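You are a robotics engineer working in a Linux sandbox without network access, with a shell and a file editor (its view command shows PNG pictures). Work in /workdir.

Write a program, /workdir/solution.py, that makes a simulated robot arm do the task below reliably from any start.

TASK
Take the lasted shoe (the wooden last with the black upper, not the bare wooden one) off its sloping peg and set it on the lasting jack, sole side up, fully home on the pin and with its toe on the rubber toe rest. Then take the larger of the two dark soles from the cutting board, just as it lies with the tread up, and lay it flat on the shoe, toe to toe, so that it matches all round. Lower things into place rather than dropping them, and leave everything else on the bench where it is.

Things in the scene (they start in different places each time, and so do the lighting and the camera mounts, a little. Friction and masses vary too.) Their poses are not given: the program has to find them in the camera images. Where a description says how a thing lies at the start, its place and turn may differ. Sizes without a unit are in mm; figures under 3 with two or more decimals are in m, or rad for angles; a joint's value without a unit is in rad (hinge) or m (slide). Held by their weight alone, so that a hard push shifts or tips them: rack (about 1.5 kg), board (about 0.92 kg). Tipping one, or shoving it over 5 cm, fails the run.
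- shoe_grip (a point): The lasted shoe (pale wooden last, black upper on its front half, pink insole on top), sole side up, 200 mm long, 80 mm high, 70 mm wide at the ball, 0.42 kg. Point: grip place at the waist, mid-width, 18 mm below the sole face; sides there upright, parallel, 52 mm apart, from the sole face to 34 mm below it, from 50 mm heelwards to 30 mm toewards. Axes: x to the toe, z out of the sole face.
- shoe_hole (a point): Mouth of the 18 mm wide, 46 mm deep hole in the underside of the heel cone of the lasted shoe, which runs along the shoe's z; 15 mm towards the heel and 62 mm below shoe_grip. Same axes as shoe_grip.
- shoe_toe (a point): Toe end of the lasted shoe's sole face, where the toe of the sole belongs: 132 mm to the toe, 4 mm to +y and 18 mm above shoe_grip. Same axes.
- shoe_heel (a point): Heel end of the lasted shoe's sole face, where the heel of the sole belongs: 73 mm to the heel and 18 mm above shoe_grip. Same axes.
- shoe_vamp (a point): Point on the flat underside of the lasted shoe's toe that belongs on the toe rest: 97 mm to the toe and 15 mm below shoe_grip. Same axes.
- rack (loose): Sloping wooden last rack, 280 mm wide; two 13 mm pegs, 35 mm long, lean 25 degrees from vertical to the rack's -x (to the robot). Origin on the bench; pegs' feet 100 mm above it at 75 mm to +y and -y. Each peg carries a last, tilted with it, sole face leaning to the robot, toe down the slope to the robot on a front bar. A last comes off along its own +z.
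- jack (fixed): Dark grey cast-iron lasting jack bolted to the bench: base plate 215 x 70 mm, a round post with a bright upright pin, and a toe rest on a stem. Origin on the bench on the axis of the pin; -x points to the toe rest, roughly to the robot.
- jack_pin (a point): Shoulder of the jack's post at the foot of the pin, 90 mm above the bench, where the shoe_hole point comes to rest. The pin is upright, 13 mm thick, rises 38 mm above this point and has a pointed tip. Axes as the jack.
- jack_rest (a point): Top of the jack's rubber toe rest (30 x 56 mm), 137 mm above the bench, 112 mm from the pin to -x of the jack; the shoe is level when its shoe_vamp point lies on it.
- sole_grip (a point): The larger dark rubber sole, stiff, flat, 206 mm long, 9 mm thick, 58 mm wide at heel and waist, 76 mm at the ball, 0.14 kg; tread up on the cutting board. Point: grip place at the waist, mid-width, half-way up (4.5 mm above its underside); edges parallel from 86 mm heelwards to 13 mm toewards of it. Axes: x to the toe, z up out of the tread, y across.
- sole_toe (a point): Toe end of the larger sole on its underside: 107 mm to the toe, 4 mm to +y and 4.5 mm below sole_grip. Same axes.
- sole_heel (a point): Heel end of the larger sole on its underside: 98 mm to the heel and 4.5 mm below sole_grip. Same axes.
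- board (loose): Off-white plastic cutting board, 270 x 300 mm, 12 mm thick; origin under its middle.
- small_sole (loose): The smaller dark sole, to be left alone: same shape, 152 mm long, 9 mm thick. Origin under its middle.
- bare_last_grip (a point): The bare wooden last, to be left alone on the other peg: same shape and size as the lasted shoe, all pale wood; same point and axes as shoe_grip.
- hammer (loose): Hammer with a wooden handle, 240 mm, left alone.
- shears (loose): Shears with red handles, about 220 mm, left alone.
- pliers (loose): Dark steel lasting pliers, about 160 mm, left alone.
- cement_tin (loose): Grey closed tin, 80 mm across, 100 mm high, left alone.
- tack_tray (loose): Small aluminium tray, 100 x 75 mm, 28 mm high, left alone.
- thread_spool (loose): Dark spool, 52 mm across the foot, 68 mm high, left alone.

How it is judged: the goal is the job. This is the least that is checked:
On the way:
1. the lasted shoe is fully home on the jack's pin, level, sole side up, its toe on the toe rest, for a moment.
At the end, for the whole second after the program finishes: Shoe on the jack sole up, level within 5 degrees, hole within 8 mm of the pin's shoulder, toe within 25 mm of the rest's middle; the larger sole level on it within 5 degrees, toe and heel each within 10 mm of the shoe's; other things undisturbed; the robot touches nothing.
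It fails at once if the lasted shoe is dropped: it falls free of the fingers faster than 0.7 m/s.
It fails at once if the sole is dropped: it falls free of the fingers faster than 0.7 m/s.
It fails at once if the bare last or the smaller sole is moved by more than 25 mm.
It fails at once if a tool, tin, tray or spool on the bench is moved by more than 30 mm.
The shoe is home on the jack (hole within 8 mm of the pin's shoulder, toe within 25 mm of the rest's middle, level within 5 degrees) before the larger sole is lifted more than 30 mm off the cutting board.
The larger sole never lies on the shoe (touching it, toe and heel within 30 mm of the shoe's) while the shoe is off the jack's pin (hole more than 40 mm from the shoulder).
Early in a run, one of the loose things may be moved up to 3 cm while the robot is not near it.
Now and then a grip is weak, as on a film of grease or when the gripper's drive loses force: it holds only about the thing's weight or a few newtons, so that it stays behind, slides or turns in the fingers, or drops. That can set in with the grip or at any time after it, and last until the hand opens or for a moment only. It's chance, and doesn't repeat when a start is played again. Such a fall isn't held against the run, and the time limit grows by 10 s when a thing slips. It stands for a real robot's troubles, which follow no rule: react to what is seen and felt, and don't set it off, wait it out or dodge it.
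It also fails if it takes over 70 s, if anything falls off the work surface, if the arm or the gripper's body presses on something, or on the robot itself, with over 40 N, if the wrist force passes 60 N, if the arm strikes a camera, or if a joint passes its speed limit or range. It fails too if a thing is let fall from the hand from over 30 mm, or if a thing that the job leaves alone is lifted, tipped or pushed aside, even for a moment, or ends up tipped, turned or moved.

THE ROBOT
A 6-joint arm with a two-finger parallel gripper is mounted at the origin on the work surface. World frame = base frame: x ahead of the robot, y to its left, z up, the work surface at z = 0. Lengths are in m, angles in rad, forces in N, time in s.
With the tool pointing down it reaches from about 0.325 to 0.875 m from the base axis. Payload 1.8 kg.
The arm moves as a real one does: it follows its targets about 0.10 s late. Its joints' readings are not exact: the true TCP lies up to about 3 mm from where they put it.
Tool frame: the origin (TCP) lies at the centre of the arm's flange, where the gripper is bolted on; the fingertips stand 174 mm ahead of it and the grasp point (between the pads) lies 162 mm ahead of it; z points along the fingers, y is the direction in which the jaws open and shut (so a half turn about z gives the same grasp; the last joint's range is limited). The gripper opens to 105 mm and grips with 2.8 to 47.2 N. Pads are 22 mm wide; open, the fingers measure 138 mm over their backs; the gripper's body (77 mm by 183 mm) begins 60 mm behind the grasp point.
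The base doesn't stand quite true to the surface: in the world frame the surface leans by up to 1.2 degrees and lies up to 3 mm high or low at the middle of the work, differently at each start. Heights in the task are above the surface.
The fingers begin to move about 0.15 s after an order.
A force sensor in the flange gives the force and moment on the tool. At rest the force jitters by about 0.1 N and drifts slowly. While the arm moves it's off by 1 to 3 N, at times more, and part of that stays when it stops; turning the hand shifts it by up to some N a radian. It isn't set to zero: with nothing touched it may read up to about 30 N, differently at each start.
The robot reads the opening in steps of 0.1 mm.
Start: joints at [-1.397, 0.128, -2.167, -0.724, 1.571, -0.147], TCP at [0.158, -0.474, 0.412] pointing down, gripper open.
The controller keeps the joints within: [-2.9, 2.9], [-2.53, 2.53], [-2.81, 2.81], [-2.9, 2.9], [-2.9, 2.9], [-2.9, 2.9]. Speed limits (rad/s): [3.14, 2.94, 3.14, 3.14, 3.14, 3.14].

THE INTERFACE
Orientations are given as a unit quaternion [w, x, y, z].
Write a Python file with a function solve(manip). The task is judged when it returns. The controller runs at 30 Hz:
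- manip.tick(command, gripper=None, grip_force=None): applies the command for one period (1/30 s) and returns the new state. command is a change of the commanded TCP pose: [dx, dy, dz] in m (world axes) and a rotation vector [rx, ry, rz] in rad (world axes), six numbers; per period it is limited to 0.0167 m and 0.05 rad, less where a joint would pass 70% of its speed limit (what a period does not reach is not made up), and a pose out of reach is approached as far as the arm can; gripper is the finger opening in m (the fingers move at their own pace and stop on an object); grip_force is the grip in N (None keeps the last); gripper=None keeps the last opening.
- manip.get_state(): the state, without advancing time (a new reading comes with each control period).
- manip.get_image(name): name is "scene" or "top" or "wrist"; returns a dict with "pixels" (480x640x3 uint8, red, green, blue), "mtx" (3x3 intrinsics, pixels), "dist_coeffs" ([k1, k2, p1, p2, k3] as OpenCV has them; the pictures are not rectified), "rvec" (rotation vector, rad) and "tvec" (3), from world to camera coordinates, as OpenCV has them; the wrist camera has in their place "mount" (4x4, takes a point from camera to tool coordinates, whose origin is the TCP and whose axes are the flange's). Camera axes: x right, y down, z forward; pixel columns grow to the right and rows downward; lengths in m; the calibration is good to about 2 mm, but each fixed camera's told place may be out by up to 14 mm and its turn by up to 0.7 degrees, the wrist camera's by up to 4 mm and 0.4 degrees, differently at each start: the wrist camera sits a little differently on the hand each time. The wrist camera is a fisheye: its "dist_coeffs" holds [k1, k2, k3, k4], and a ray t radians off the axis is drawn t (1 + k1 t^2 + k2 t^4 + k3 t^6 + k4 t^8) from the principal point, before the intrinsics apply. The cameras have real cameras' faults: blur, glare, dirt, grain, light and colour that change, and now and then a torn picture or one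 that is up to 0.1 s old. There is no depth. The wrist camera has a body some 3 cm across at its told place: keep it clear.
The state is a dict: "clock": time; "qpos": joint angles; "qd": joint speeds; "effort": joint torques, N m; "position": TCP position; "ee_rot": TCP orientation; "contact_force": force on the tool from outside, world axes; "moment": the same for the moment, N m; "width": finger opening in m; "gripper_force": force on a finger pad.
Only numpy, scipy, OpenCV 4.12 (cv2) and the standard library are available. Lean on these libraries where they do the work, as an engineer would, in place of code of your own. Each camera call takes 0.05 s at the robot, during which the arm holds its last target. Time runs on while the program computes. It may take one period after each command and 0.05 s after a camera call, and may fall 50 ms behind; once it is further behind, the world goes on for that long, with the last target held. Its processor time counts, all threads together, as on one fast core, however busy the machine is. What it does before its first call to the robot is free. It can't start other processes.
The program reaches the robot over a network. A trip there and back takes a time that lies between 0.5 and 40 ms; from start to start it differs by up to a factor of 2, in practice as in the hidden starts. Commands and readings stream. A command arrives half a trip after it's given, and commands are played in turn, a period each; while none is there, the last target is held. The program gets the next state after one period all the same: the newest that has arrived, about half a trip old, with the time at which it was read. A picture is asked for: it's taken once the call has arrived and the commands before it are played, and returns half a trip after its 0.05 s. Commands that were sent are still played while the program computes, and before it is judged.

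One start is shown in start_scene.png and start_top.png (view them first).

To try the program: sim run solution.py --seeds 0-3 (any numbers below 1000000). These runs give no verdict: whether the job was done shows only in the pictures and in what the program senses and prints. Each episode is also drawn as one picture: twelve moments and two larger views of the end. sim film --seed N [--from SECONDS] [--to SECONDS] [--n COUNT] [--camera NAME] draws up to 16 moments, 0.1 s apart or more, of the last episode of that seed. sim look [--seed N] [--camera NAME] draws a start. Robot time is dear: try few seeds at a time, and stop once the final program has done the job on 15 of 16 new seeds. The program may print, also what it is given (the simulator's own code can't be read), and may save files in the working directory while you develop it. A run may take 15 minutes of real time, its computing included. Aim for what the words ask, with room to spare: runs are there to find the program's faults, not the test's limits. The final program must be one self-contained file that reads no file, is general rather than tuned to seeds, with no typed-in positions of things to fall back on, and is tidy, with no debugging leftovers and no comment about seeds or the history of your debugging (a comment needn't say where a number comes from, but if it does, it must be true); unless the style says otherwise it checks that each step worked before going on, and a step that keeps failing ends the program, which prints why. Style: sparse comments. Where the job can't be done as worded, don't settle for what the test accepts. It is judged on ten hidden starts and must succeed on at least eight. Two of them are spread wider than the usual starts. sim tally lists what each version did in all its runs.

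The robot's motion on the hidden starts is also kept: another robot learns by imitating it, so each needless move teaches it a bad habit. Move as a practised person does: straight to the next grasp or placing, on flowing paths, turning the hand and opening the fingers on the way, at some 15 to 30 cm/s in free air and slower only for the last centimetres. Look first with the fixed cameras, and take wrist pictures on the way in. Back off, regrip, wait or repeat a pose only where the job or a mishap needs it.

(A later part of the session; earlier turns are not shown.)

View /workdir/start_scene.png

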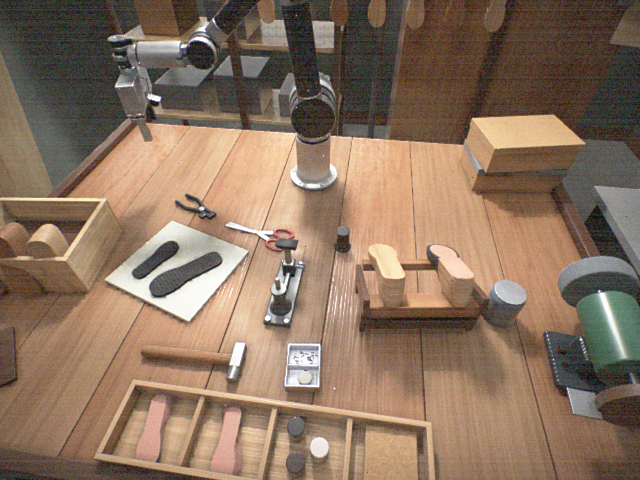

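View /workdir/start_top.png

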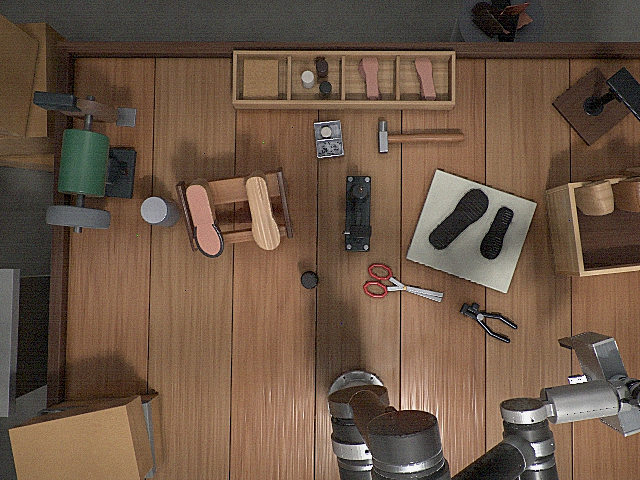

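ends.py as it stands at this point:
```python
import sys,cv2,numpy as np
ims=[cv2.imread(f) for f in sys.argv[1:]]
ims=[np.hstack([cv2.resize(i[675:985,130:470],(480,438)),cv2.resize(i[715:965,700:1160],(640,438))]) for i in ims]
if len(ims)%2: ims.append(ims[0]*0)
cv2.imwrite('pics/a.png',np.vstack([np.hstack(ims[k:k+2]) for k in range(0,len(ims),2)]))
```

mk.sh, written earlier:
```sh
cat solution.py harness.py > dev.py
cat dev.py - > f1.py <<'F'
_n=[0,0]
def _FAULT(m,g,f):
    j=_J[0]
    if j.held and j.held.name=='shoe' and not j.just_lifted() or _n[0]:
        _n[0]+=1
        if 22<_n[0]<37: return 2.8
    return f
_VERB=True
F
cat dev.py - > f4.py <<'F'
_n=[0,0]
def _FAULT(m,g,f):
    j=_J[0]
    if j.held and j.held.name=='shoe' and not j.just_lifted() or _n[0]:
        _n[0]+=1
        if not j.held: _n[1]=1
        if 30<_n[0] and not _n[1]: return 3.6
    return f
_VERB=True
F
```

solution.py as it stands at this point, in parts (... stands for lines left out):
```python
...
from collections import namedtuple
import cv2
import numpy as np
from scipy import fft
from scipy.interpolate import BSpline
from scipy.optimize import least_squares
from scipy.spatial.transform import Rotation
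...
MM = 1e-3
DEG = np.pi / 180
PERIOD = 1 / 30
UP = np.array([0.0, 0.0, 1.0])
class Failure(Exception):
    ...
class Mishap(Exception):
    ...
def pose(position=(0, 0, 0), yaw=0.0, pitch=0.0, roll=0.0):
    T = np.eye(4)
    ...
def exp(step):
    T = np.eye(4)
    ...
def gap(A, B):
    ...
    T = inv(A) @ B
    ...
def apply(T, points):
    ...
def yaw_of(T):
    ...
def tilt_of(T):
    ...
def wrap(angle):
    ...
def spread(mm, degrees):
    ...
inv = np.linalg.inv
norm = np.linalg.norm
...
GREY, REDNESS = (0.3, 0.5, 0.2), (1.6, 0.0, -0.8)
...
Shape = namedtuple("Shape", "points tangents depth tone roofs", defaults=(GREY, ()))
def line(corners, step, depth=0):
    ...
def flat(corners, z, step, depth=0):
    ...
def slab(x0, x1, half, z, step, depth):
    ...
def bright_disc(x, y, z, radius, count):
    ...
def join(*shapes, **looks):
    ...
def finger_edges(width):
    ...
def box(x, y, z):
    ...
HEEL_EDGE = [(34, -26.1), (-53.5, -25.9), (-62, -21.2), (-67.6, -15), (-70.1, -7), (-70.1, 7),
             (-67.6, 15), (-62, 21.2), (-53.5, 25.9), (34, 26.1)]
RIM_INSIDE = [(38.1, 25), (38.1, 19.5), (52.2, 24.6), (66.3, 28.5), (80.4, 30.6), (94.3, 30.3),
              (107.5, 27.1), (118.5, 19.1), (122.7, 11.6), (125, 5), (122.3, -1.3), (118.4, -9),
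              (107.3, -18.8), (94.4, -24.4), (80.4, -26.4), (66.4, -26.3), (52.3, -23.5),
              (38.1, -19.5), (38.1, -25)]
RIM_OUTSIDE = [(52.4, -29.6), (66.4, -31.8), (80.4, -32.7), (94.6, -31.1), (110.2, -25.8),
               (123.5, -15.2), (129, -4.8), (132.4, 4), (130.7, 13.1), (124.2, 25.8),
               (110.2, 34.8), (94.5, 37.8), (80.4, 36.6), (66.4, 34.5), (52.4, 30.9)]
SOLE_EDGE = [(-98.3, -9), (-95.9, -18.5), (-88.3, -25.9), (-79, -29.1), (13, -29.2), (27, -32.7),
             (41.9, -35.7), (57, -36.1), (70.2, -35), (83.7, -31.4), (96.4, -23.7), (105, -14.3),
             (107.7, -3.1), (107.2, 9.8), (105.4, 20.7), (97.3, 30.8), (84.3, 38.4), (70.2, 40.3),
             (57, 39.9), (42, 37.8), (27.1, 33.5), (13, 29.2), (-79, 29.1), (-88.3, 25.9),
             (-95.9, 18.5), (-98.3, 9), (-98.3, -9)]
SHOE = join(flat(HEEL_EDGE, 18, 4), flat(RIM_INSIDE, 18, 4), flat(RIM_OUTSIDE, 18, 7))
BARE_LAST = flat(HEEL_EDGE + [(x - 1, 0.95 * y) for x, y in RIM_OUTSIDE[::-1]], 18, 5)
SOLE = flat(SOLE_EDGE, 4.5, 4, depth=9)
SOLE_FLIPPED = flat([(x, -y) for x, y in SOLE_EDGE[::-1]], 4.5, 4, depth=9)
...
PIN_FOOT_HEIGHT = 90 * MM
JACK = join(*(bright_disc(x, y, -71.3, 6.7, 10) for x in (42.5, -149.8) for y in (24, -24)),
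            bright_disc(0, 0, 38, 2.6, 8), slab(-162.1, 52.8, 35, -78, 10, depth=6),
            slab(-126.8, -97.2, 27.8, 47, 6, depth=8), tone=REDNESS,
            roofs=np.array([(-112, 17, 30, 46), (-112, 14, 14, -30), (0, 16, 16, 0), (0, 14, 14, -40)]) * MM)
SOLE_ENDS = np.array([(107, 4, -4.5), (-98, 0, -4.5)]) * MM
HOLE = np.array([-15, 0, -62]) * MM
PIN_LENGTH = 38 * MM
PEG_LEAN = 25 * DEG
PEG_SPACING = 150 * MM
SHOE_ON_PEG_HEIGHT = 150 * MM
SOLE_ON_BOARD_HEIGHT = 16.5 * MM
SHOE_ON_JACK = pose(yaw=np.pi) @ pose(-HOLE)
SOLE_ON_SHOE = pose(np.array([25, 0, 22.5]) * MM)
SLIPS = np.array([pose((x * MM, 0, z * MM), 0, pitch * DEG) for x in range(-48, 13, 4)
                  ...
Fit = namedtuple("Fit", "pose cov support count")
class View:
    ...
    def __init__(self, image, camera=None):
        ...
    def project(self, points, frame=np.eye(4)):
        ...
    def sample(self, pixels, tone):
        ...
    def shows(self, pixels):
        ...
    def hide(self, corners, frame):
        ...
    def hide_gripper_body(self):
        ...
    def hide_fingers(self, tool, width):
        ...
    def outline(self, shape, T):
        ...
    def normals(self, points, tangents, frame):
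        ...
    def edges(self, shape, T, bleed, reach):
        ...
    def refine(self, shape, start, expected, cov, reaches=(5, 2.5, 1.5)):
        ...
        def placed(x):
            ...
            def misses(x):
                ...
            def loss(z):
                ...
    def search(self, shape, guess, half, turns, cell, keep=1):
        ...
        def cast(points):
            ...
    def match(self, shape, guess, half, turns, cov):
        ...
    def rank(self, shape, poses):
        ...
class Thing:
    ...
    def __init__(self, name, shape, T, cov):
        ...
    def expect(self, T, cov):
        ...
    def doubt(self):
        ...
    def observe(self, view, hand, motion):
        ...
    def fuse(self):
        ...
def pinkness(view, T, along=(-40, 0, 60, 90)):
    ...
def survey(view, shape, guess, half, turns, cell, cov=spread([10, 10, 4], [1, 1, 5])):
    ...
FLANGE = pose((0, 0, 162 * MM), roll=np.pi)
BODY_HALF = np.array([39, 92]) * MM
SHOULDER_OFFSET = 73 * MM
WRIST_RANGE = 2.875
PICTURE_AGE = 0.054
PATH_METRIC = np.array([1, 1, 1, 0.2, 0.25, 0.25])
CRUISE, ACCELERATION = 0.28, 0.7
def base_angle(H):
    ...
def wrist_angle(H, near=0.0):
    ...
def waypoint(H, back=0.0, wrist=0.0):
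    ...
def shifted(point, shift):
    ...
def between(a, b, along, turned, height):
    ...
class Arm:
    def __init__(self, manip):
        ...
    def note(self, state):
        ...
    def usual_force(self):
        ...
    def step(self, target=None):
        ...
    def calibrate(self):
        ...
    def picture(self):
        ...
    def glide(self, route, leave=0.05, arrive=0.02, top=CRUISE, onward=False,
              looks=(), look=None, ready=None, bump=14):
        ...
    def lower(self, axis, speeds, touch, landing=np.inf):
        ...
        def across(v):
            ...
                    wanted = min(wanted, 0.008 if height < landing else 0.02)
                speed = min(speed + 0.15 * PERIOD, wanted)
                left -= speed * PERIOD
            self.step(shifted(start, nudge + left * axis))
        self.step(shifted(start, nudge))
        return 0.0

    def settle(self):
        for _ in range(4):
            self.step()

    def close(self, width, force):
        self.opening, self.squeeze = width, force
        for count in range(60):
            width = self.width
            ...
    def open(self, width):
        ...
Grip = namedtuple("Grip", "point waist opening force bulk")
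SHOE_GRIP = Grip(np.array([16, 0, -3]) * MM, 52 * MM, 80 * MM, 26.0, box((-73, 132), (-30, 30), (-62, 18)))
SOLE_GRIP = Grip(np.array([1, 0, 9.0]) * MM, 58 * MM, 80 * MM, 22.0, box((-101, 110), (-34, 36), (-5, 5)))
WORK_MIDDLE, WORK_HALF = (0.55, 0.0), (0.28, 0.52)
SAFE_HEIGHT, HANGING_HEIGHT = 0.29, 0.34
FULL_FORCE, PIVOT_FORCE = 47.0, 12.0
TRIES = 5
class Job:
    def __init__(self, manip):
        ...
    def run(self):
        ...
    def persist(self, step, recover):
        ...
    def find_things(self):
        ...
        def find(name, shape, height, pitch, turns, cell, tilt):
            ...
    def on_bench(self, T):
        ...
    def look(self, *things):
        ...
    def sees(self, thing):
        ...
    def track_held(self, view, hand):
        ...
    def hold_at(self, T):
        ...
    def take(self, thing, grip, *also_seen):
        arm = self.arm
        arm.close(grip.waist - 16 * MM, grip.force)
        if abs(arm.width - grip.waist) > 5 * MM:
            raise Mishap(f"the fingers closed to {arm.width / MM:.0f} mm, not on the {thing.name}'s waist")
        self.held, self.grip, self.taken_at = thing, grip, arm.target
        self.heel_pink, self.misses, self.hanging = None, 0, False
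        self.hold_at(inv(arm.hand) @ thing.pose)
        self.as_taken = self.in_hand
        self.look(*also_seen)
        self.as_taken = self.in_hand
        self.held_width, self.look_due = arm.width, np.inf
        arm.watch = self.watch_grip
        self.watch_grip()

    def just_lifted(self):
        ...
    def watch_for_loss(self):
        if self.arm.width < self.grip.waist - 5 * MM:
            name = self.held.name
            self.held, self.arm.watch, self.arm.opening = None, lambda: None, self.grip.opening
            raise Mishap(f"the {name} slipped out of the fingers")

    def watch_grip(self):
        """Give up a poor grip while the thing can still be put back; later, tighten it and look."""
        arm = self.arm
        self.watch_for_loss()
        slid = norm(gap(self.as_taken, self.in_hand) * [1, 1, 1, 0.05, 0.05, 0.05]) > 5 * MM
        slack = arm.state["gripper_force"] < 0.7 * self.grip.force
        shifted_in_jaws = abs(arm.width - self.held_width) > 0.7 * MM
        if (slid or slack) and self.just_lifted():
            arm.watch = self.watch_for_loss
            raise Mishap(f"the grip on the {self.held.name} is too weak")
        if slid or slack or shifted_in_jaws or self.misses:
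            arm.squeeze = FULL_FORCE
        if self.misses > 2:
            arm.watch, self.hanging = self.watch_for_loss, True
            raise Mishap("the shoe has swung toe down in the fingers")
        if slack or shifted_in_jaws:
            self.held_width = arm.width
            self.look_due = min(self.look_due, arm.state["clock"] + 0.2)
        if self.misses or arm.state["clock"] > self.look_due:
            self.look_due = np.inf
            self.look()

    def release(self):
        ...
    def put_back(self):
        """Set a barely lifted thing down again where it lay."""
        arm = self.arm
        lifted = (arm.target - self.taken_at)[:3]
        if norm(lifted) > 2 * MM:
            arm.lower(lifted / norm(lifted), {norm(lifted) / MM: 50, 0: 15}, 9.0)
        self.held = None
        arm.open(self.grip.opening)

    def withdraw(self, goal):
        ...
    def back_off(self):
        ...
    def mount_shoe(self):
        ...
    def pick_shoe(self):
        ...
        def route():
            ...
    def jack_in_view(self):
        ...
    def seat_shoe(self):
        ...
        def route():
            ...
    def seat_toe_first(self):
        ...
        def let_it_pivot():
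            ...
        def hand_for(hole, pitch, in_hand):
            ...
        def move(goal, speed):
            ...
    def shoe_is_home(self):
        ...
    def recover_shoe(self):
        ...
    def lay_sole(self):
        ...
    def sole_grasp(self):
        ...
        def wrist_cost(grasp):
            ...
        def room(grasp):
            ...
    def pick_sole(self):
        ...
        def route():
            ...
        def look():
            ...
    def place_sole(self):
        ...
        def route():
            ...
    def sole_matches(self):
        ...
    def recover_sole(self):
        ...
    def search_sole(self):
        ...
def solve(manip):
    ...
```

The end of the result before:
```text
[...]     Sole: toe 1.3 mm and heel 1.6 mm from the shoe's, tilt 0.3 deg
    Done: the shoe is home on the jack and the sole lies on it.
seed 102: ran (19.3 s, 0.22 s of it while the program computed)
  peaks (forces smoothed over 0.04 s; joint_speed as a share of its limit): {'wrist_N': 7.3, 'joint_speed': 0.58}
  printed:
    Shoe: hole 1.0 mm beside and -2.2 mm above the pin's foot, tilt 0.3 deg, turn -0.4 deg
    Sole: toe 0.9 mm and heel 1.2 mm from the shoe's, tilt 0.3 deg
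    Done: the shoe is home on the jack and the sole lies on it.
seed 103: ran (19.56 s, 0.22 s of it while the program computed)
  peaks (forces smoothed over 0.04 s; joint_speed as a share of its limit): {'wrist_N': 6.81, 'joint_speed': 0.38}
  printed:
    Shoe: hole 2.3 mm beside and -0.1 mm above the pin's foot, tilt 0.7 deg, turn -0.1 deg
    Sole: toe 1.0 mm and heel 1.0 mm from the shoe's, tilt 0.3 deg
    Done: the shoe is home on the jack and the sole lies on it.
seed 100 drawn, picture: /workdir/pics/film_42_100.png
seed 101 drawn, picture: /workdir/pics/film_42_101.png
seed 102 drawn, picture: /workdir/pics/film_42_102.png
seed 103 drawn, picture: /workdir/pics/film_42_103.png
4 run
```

```bash
cd /workdir && python3 ends.py pics/film_42_10[0-3].png; sim tally | tail -2
```

View /workdir/pics/a.png

```text
version 15, f1.py: 1 runs, on seeds 18; peak wrist force 6 N, highest fall 2 mm, largest shift of a thing to be left alone 0 mm
version 16, solution.py as it stands: 4 runs, on seeds 100-103; peak wrist force 10 N, highest fall 0 mm, largest shift of a thing to be left alone 0 mm
```

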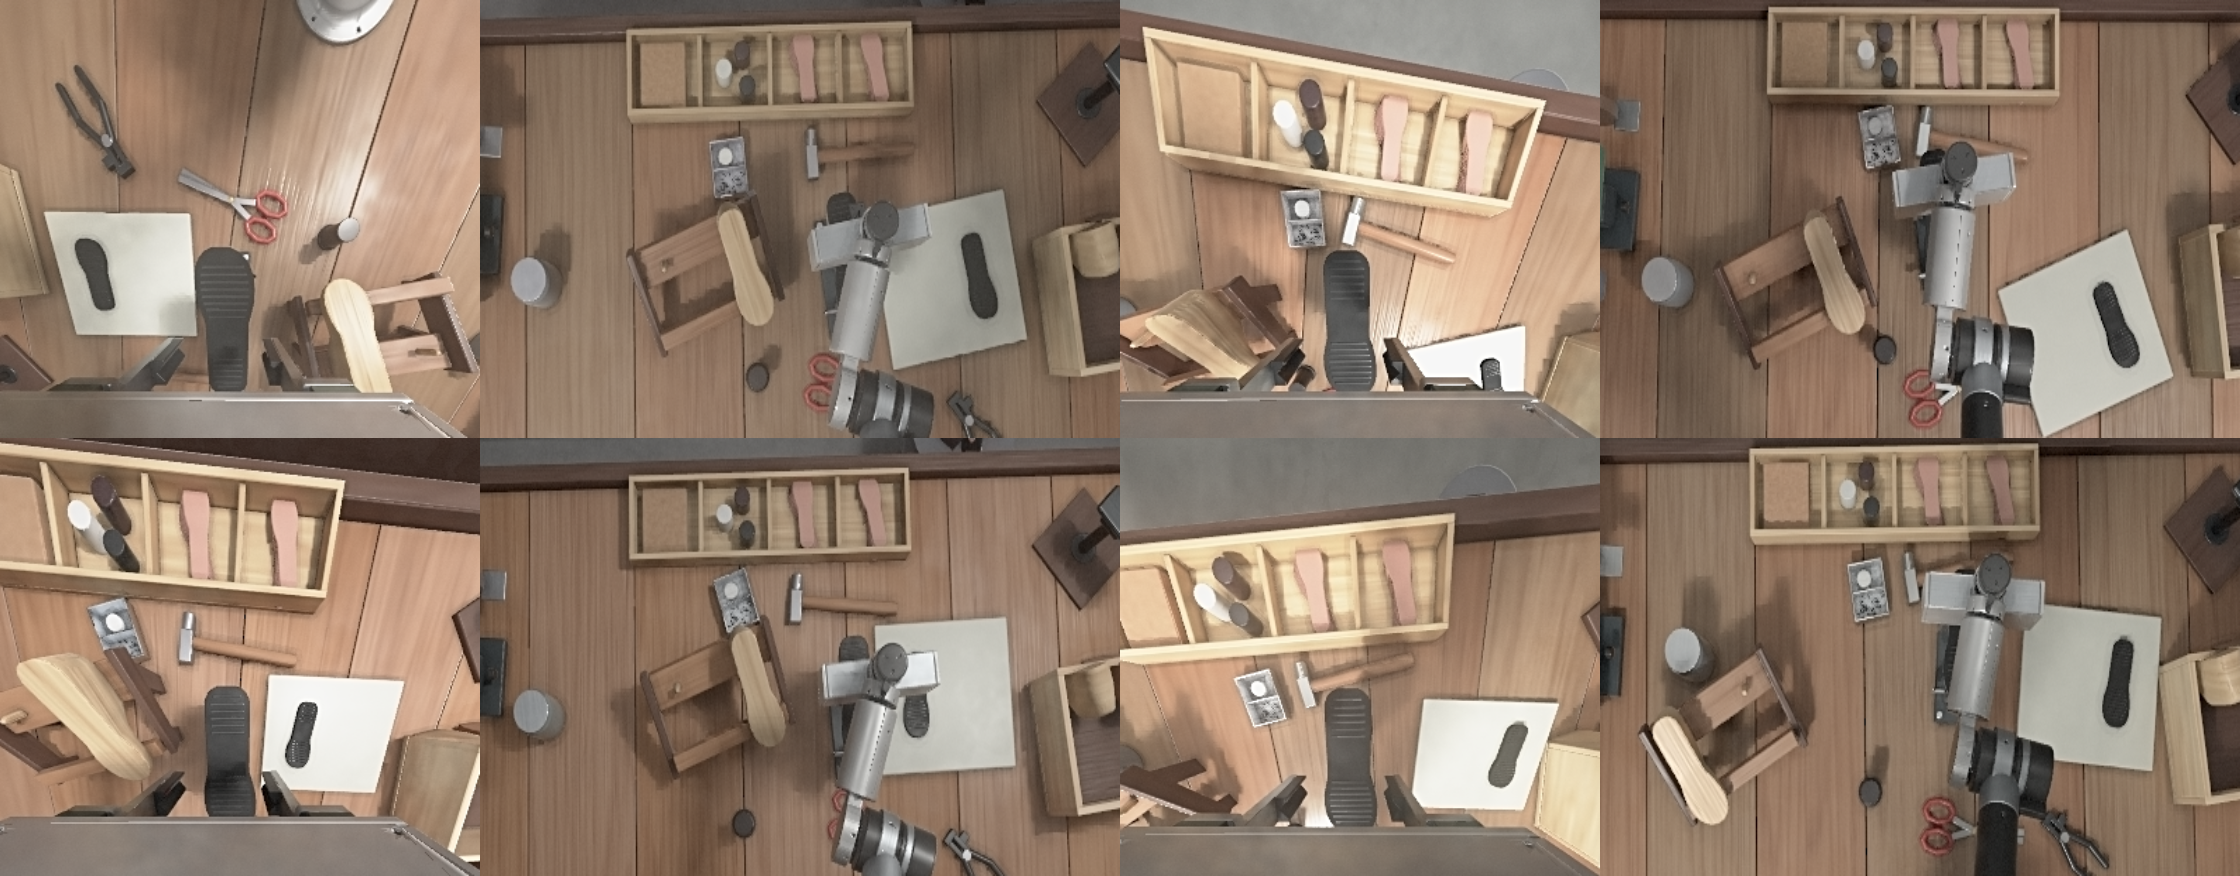

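```bash
cd /workdir && sim run solution.py --seeds 104-109 2>&1 | cut -c1-200; python3 ends.py pics/film_*_10[4-9].png; sim tally | tail -1
```

View /workdir/pics/a.png

```text
seed 104: ran (18.89 s, 0.24 s of it while the program computed)
  peaks (forces smoothed over 0.04 s; joint_speed as a share of its limit): {'wrist_N': 7.95, 'joint_speed': 0.59}
  printed:
    Shoe: hole 0.9 mm beside and -0.7 mm above the pin's foot, tilt 0.1 deg, turn -0.3 deg
    Sole: toe 1.4 mm and heel 1.3 mm from the shoe's, tilt 0.2 deg
    Done: the shoe is home on the jack and the sole lies on it.
seed 105: ran (19.57 s, 0.23 s of it while the program computed)
  peaks (forces smoothed over 0.04 s; joint_speed as a share of its limit): {'wrist_N': 6.49, 'joint_speed': 0.31}
  printed:
    Shoe: hole 0.5 mm beside and 0.4 mm above the pin's foot, tilt 0.7 deg, turn -0.1 deg
    Sole: toe 1.4 mm and heel 0.8 mm from the shoe's, tilt 0.5 deg
    Done: the shoe is home on the jack and the sole lies on it.
seed 106: ran (18.79 s, 0.18 s of it while the program computed)
  peaks (forces smoothed over 0.04 s; joint_speed as a share of its limit): {'wrist_N': 7.47, 'joint_speed': 0.42}
  printed:
    Shoe: hole 2.4 mm beside and 1.1 mm above the pin's foot, tilt 0.2 deg, turn -0.0 deg
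    Sole: toe 1.0 mm and heel 1.0 mm from the shoe's, tilt 0.1 deg
    Done: the shoe is home on the jack and the sole lies on it.
seed 107: ran (18.89 s, 0.43 s of it while the program computed)
  peaks (forces smoothed over 0.04 s; joint_speed as a share of its limit): {'wrist_N': 6.9, 'joint_speed': 0.68}
  printed:
    Shoe: hole 1.8 mm beside and -3.6 mm above the pin's foot, tilt 0.5 deg, turn 0.3 deg
    Sole: toe 1.2 mm and heel 1.4 mm from the shoe's, tilt 0.1 deg
    Done: the shoe is home on the jack and the sole lies on it.
seed 108: ran (20.46 s, 0.17 s of it while the program computed)
  peaks (forces smoothed over 0.04 s; joint_speed as a share of its limit): {'wrist_N': 5.73, 'joint_speed': 0.45}
  printed:
    Shoe: hole 0.9 mm beside and -3.3 mm above the pin's foot, tilt 0.2 deg, turn 0.2 deg
    Sole: toe 1.4 mm and heel 1.8 mm from the shoe's, tilt 0.2 deg
    Done: the shoe is home on the jack and the sole lies on it.
seed 109: ran (23.48 s, 0.22 s of it while the program computed)
  peaks (forces smoothed over 0.04 s; joint_speed as a share of its limit): {'wrist_N': 6.34, 'joint_speed': 0.64}
  printed:
    Shoe: hole 3.4 mm beside and 0.0 mm above the pin's foot, tilt 0.8 deg, turn 0.1 deg
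    Sole: toe 1.2 mm and heel 1.0 mm from the shoe's, tilt 0.3 deg
    Done: the shoe is home on the jack and the sole lies on it.
seed 104 drawn, picture: /workdir/pics/film_48_104.png
seed 105 drawn, picture: /workdir/pics/film_48_105.png
seed 106 drawn, picture: /workdir/pics/film_48_106.png
seed 107 drawn, picture: /workdir/pics/film_48_107.png
seed 108 drawn, picture: /workdir/pics/film_48_108.png
seed 109 drawn, picture: /workdir/pics/film_48_109.png
6 run
version 16, solution.py as it stands: 10 runs, on seeds 100-109; peak wrist force 10 N, highest fall 1 mm, largest shift of a thing to be left alone 2 mm
```

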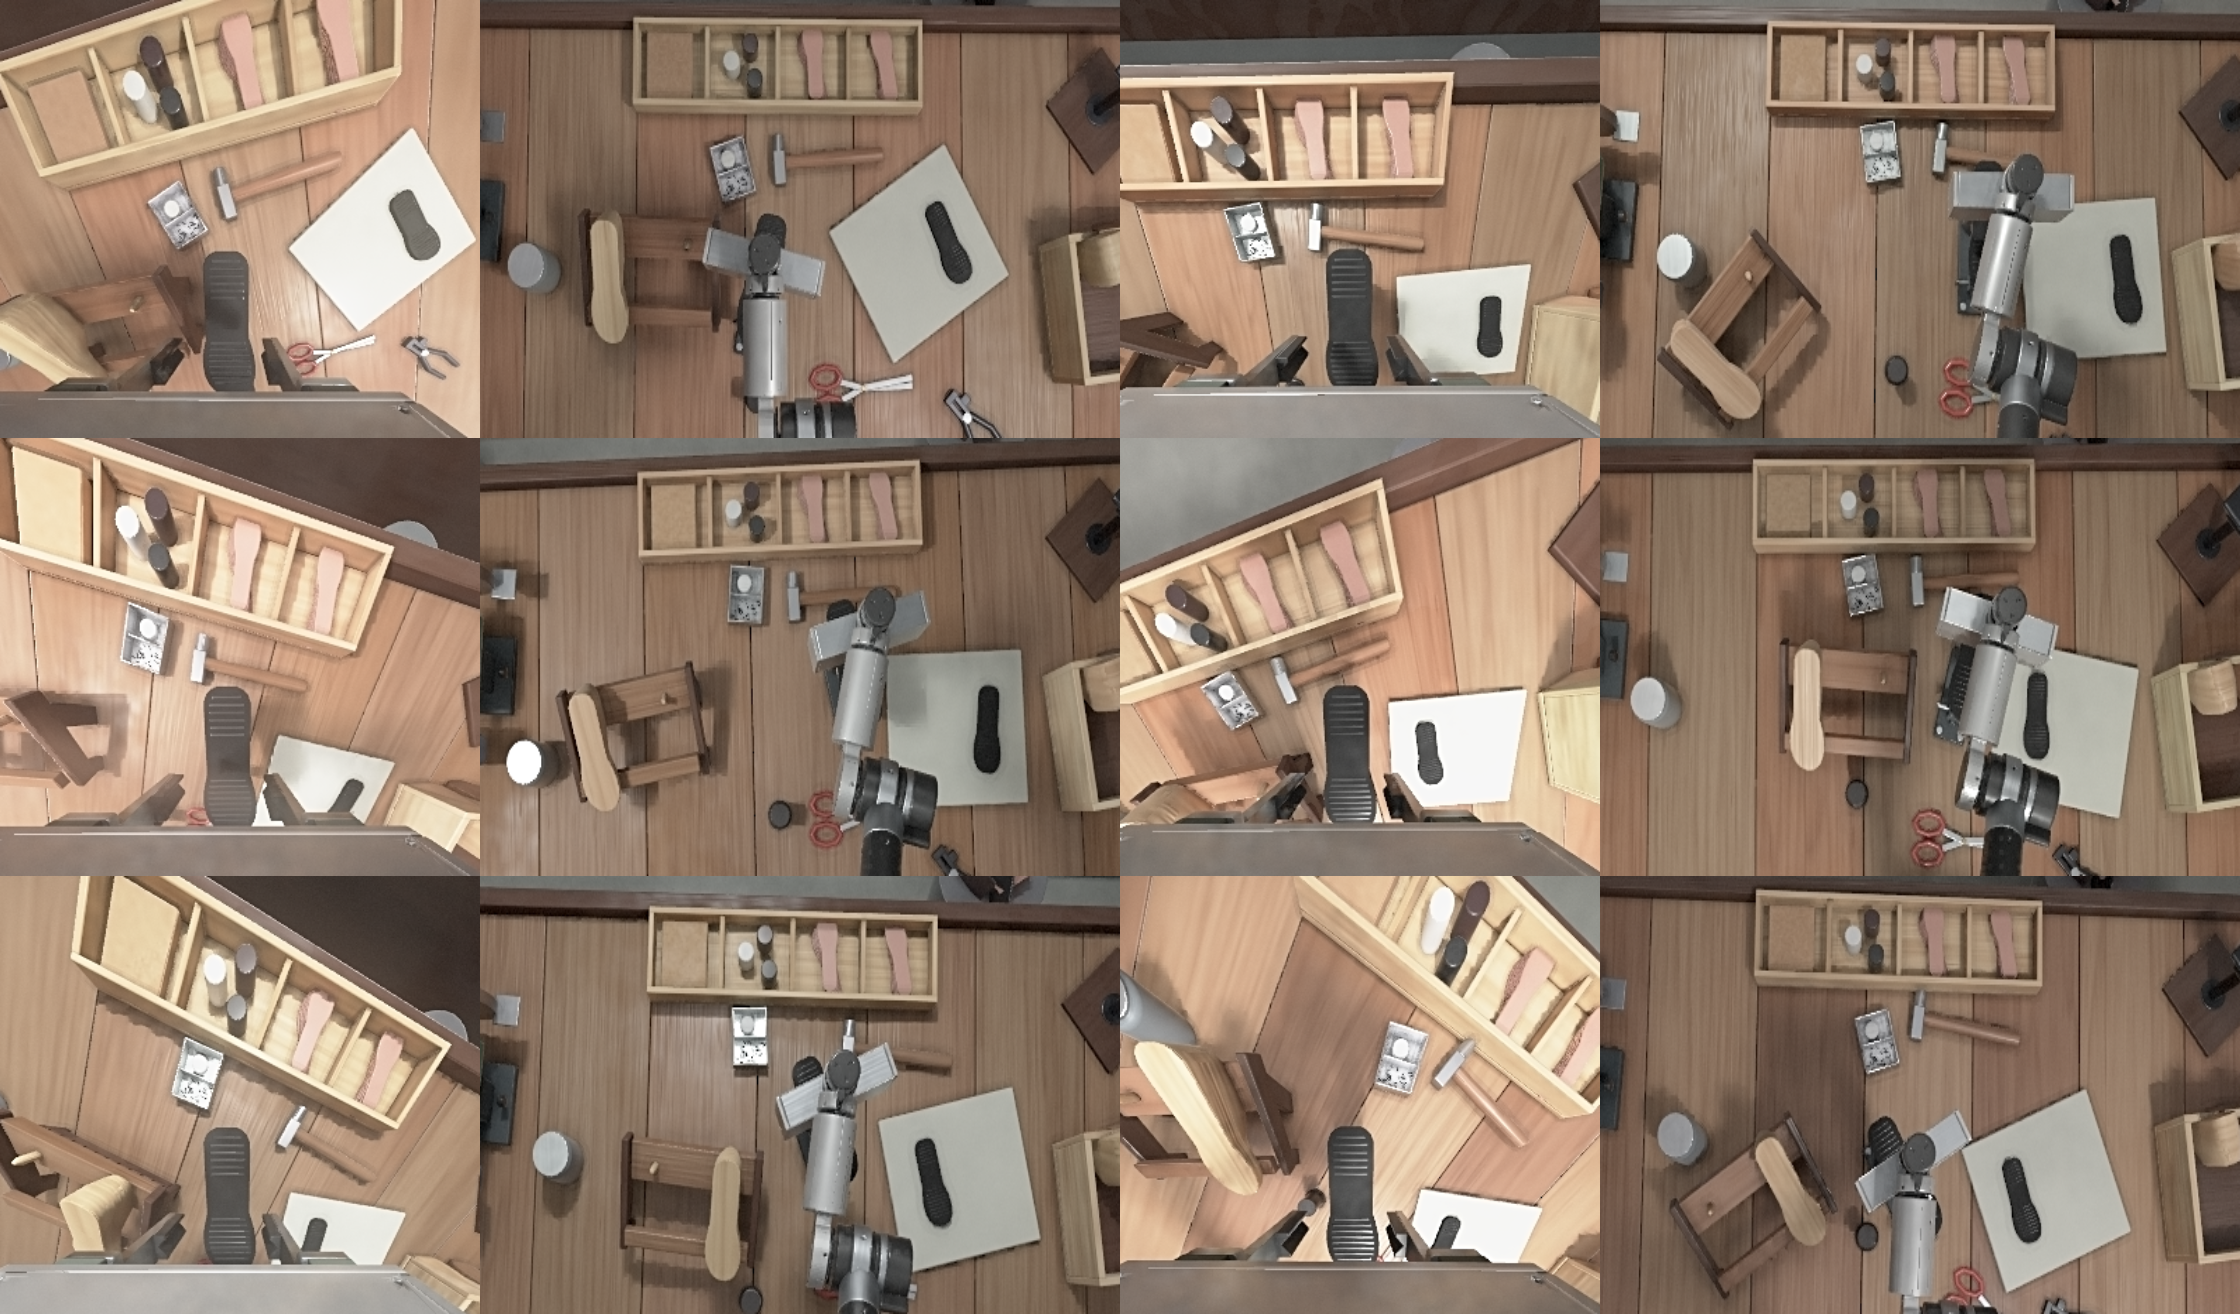

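```bash
cd /workdir && sim run solution.py --seeds 110-115 2>&1 | cut -c1-200; python3 ends.py pics/film_*_11[0-5].png; sim tally | tail -1
```

View /workdir/pics/a.png

```text
seed 110: ran (20.7 s, 0.12 s of it while the program computed)
  peaks (forces smoothed over 0.04 s; joint_speed as a share of its limit): {'wrist_N': 8.53, 'joint_speed': 0.54}
  printed:
    Shoe: hole 1.7 mm beside and 0.0 mm above the pin's foot, tilt 0.5 deg, turn 0.3 deg
    Sole: toe 0.9 mm and heel 1.3 mm from the shoe's, tilt 0.8 deg
    Done: the shoe is home on the jack and the sole lies on it.
seed 111: ran (20.26 s, 0.28 s of it while the program computed)
  peaks (forces smoothed over 0.04 s; joint_speed as a share of its limit): {'wrist_N': 8.18, 'joint_speed': 0.47}
  printed:
    Shoe: hole 0.8 mm beside and -2.2 mm above the pin's foot, tilt 0.3 deg, turn 0.2 deg
    Sole: toe 1.7 mm and heel 1.6 mm from the shoe's, tilt 0.1 deg
    Done: the shoe is home on the jack and the sole lies on it.
seed 112: ran (18.35 s, 0.2 s of it while the program computed)
  peaks (forces smoothed over 0.04 s; joint_speed as a share of its limit): {'wrist_N': 9.38, 'joint_speed': 0.58}
  printed:
    Shoe: hole 1.2 mm beside and -0.3 mm above the pin's foot, tilt 0.3 deg, turn 0.2 deg
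    Sole: toe 1.1 mm and heel 1.3 mm from the shoe's, tilt 0.5 deg
    Done: the shoe is home on the jack and the sole lies on it.
seed 113: ran (23.27 s, 0.19 s of it while the program computed)
  peaks (forces smoothed over 0.04 s; joint_speed as a share of its limit): {'wrist_N': 19.78, 'joint_speed': 0.49}
  printed:
    Shoe: hole 2.2 mm beside and -2.7 mm above the pin's foot, tilt 0.1 deg, turn 0.3 deg
    14.5 s: the grip on the sole is too weak
    14.7 s: the sole slipped out of the fingers
    Sole: toe 1.5 mm and heel 1.5 mm from the shoe's, tilt 0.0 deg
    Done: the shoe is home on the jack and the sole lies on it.
seed 114: ran (22.86 s, 0.19 s of it while the program computed)
  peaks (forces smoothed over 0.04 s; joint_speed as a share of its limit): {'wrist_N': 10.2, 'joint_speed': 0.57}
  printed:
    Shoe: hole 1.0 mm beside and -0.0 mm above the pin's foot, tilt 0.2 deg, turn 0.0 deg
    Sole: toe 1.1 mm and heel 1.1 mm from the shoe's, tilt 0.3 deg
    Done: the shoe is home on the jack and the sole lies on it.
seed 115: ran (22.84 s, 0.25 s of it while the program computed)
  peaks (forces smoothed over 0.04 s; joint_speed as a share of its limit): {'wrist_N': 25.83, 'joint_speed': 0.6}
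  printed:
    6.2 s: the grip on the shoe is too weak
    6.3 s: the shoe slipped out of the fingers
    Shoe: hole 1.0 mm beside and -4.1 mm above the pin's foot, tilt 0.1 deg, turn 0.2 deg
    Sole: toe 1.7 mm and heel 1.6 mm from the shoe's, tilt 0.1 deg
    Done: the shoe is home on the jack and the sole lies on it.
seed 110 drawn, picture: /workdir/pics/film_54_110.png
seed 111 drawn, picture: /workdir/pics/film_54_111.png
seed 112 drawn, picture: /workdir/pics/film_54_112.png
seed 113 drawn, picture: /workdir/pics/film_54_113.png
seed 114 drawn, picture: /workdir/pics/film_54_114.png
seed 115 drawn, picture: /workdir/pics/film_54_115.png
6 run
version 16, solution.py as it stands: 16 runs, on seeds 100-115; peak wrist force 26 N, highest fall 1 mm, largest shift of a thing to be left alone 16 mm
```

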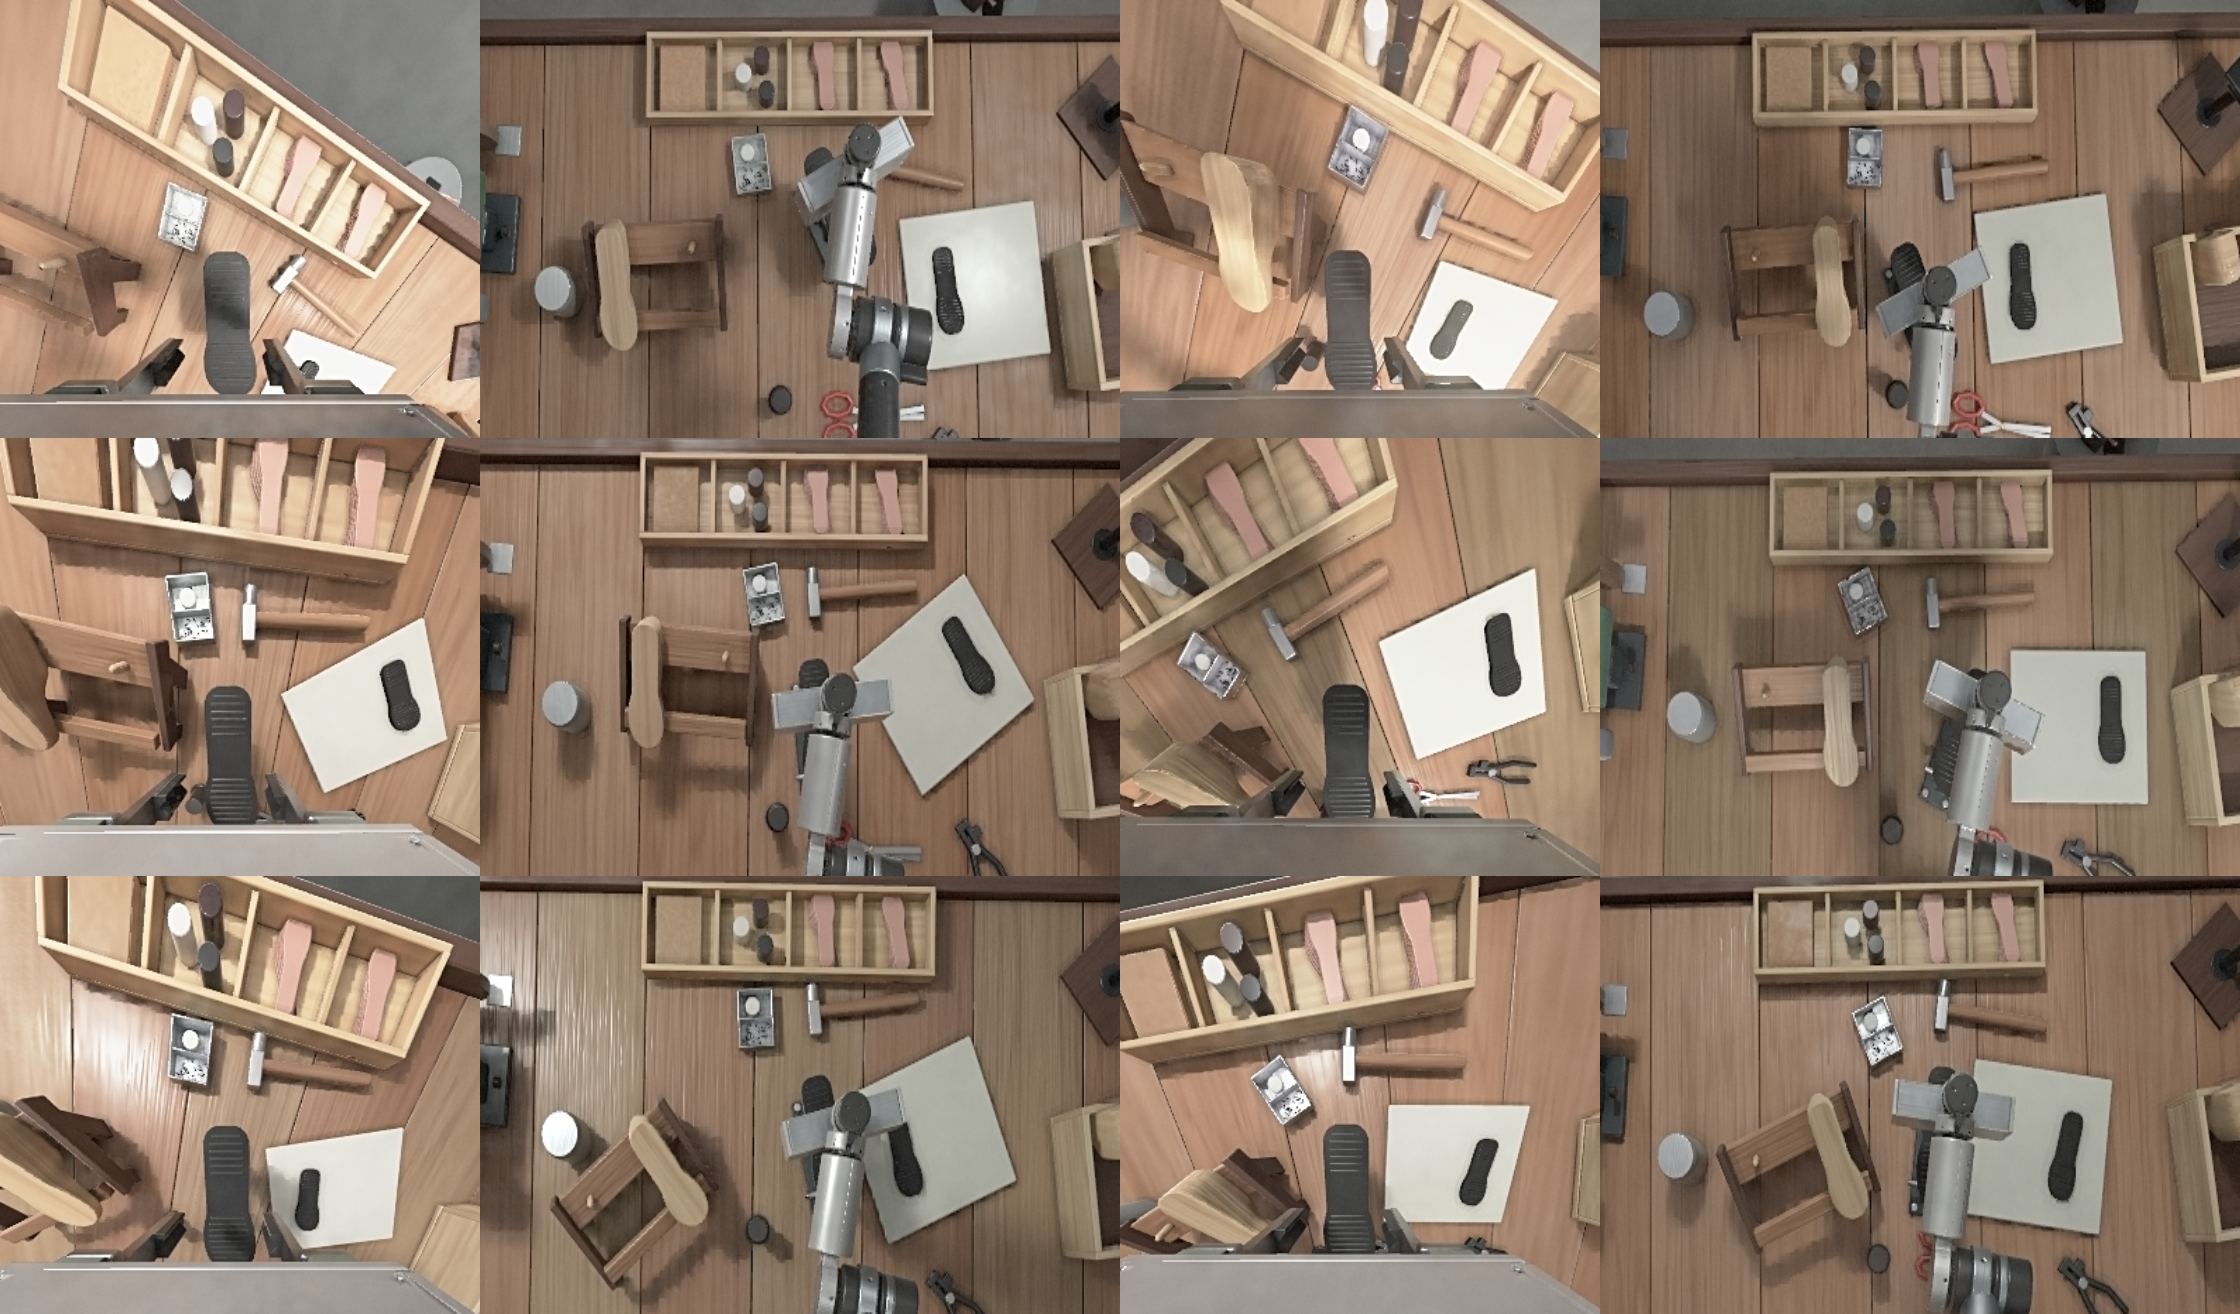

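```bash
cd /workdir && sim film --seed 115 --from 5.6 --to 7.1 --n 16 --camera wrist; cp pics/part_*_115.png pics/p115.png 2>/dev/null; sim film --seed 113 --from 13.9 --to 15.4 --n 16 --camera wrist; ls -t pics | head -4
```

```text
picture: /workdir/pics/part_1_115.png
picture: /workdir/pics/part_2_113.png
part_2_113.png
p115.png
part_1_115.png
a.png
```

View /workdir/pics/part_1_115.png

View /workdir/pics/part_2_113.png

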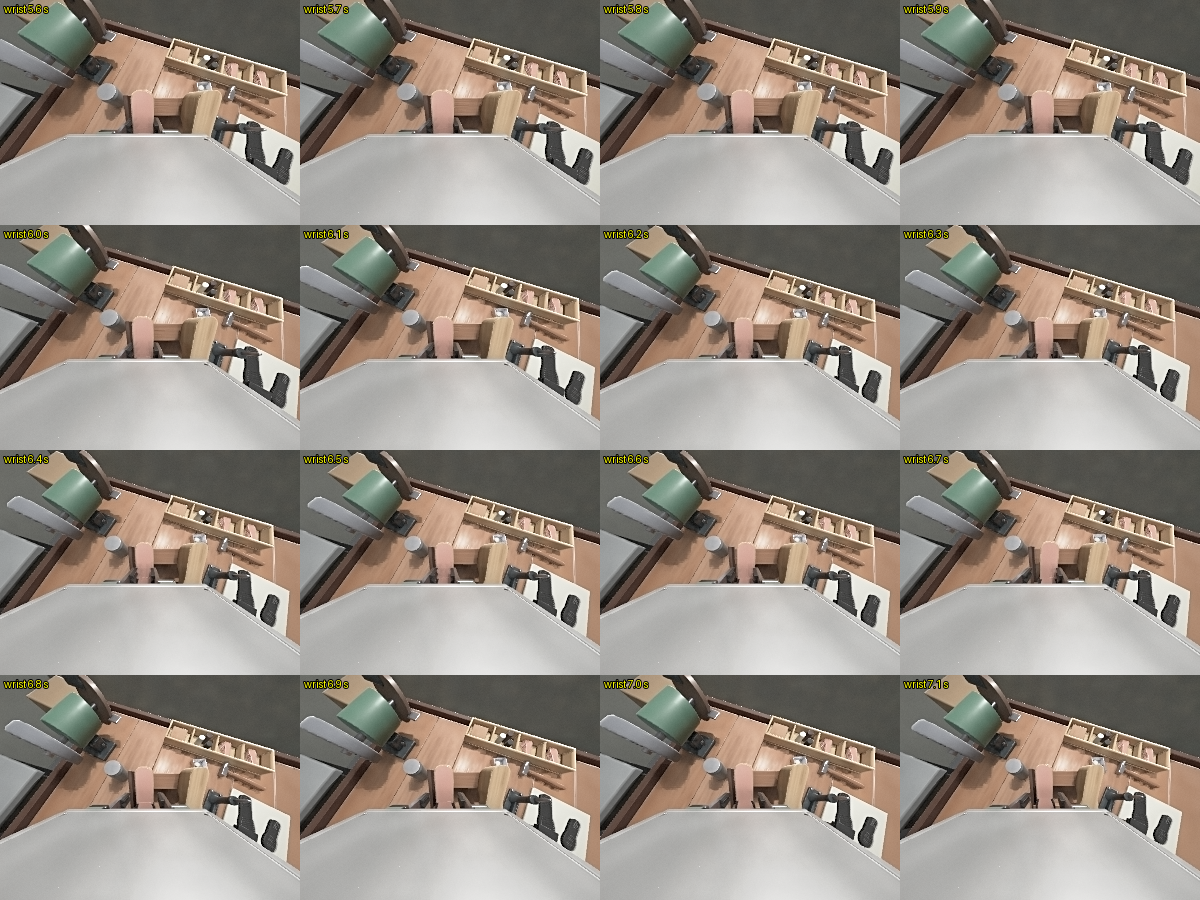

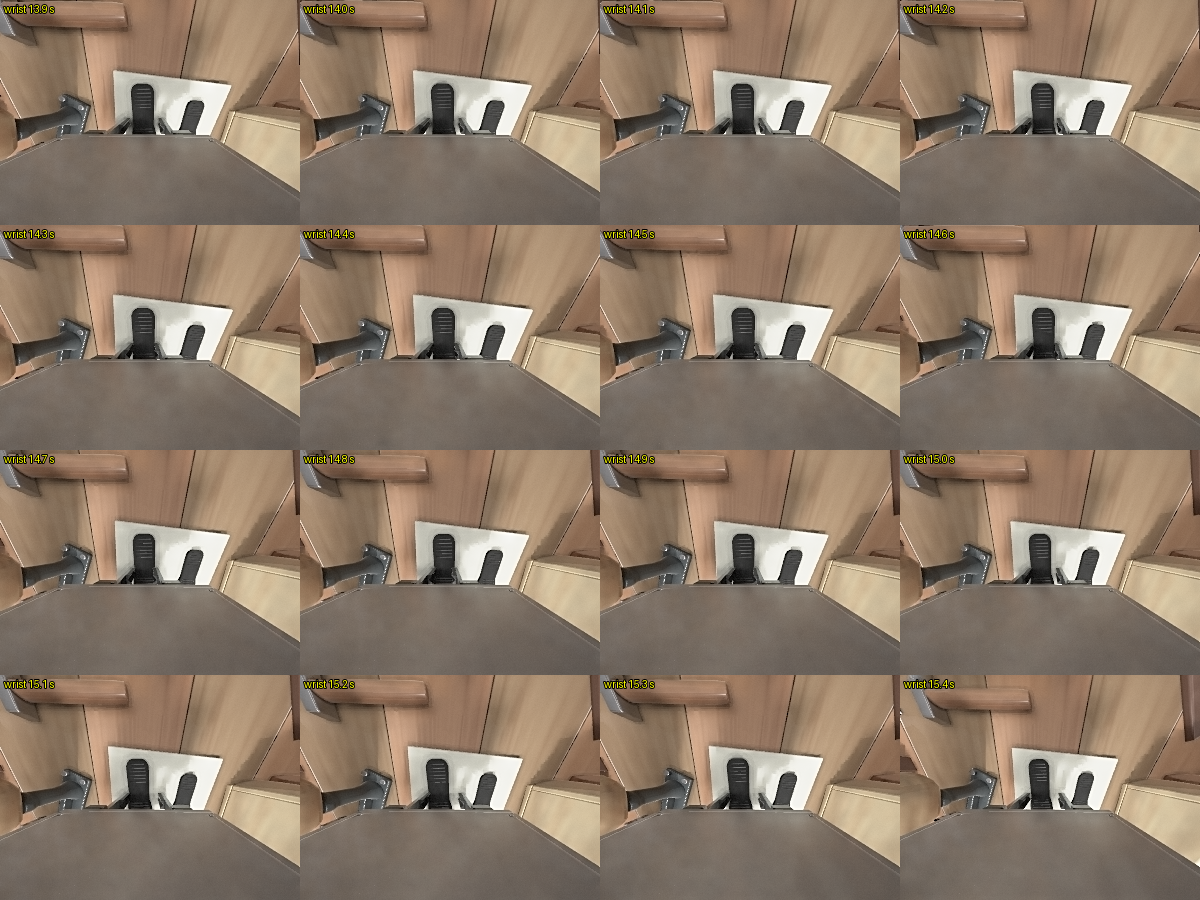

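```bash
cd /workdir && python3 - <<'E'
s=open('solution.py').read()
def rep(a,b):
    global s
    assert s.count(a)==1,a
    s=s.replace(a,b)
rep("""        if self.arm.width < self.grip.waist - 5 * MM:
            name = self.held.name
            self.held, self.arm.watch, self.arm.opening = None, lambda: None, self.grip.opening
            raise Mishap(f"the {name} slipped out of the fingers")
""","""        arm = self.arm
        if arm.width < self.grip.waist - 5 * MM:
            name, self.held, arm.watch = self.held.name, None, lambda: None
            # The fingers may have shut on top of it, and would drag it if they opened there.
            for _ in range(3):
                arm.step(shifted(arm.target, 5 * MM * arm.hand[:3, 2]))
            raise Mishap(f"the {name} slipped out of the fingers")
""")
rep("""        \"\"\"Set a barely lifted thing down again where it lay.\"\"\"
        arm = self.arm
        lifted = (arm.target - self.taken_at)[:3]
        if norm(lifted) > 2 * MM:
            arm.lower(lifted / norm(lifted), {norm(lifted) / MM: 50, 0: 15}, 9.0)
        self.held = None
        arm.open(self.grip.opening)
""","""        \"\"\"Set a barely lifted thing down where it lay, once it is sure to be still between the fingers.\"\"\"
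        arm = self.arm
        lifted = (arm.target - self.taken_at)[:3]
        if norm(lifted) > 2 * MM:
            axis = lifted / norm(lifted)
            arm.settle(9)
            if arm.lower(axis, {norm(lifted) / MM: 35, 0: 15}, 6.0):
                arm.step(shifted(arm.target, 1.5 * MM * axis))
        self.held = None
        arm.open(self.grip.opening)
""")
rep("""    def settle(self):
        for _ in range(4):
""","""    def settle(self, periods=4):
        for _ in range(periods):
""")
open('solution.py','w').write(s)
E
cat >> mk.sh <<'E'
cat dev.py - > f5.py <<'F'
_done=set();_fake=[None]
def _tick(s,c,g=None,f=None):
    j=_J[0];fake=None
    if j.held and j.held.name not in _done and j.arm.watch==j.watch_grip:
        up=norm((j.arm.hand[:3,3]-j.taken_at[:3]))
        if up<(0.017 if j.held.name=='shoe' else 0.003): g=j.grip.waist+.002;fake=j.held_width
        else: _done.add(j.held.name)
    elif j.held and j.held.name not in _done: _done.add(j.held.name)
    st=s.m.tick(c,g,f)
    if fake: st=dict(st,width=fake,gripper_force=j.grip.force)
    _L['st'].append((st,j.arm.target.copy(),g));return st
_M.tick=_tick
F
E
sh mk.sh; export OMP_NUM_THREADS=1; for f in weakshoe weaksole dropsole; do python3 mock.py 2 3 $f; done; sim run f5.py --seeds 113 2>&1 | cut -c1-200; sim tally | tail -2
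```

```text
2 far 22.1s [ 0.  0. -1. -0. -0.  0.] q6 2.41 step 0.015 0.045 {} ['5.6 s: the grip on the shoe is too weak']
2 far 22.3s [ 0. -0. -1. -0. -0. -0.] q6 2.41 step 0.015 0.045 {} ['13.7 s: the grip on the sole is too weak']
2 far 24.9s [ 0. -0. -1.  0. -0. -0.] q6 2.41 step 0.015 0.045 {'sole-shoe': 12} ['15.3 s: the sole slipped out of the fingers']
seed 113: ran (28.67 s, 0.44 s of it while the program computed)
  peaks (forces smoothed over 0.04 s; joint_speed as a share of its limit): {'wrist_N': 13.47, 'joint_speed': 0.49}
  printed:
      5.54 lower left 0.0 Fmax [0.7 0.7 0.9] took 0.5 at [532.1 349.8 143.6] from [525.9 349.6 156.3]
    6.5 s: the grip on the shoe is too weak
      7.09 lower left 31.6 Fmax [ 6.7  4.2 11.4] took 0.3 at [520.8 349.2 172.1] from [519.3 349.9 169.9]
      9.57 lower left 0.0 Fmax [0.7 0.6 1. ] took 0.5 at [530.1 348.1 145.7] from [524.2 348.8 158.6]
      14.75 lower left 5.6 Fmax [2.9 0.7 9.4] took 1.8 at [518.8 -50.5 151.1] from [518.1 -49.8 200.5]
    Shoe: hole 2.7 mm beside and 0.5 mm above the pin's foot, tilt 0.4 deg, turn 0.3 deg
      18.78 lower left 0.0 Fmax [0.8 0.9 0.8] took 0.6 at [ 550.1 -269.8   25.2] from [ 550.5 -269.8   37.3]
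    19.5 s: the grip on the sole is too weak
    19.8 s: the sole slipped out of the fingers
      22.59 lower left 0.0 Fmax [0.5 0.5 0.8] took 0.6 at [ 550.  -270.3   24.9] from [ 550.8 -271.7   36.5]
      26.27 lower left 3.2 Fmax [4.3 0.8 9.6] took 1.0 at [511.4 -45.9 184.2] from [510.6 -46.3 199. ]
    Sole: toe 1.0 mm and heel 0.9 mm from the shoe's, tilt 0.1 deg
    Done: the shoe is home on the jack and the sole lies on it.
    log 690018 inway True q6 [-37.7  35.8]
seed 113 drawn, picture: /workdir/pics/film_55_113.png
1 run
version 17, f5.py: 1 runs, on seeds 113; peak wrist force 14 N, highest fall 0 mm, largest shift of a thing to be left alone 1 mm
The program as it stands hasn't run.
```

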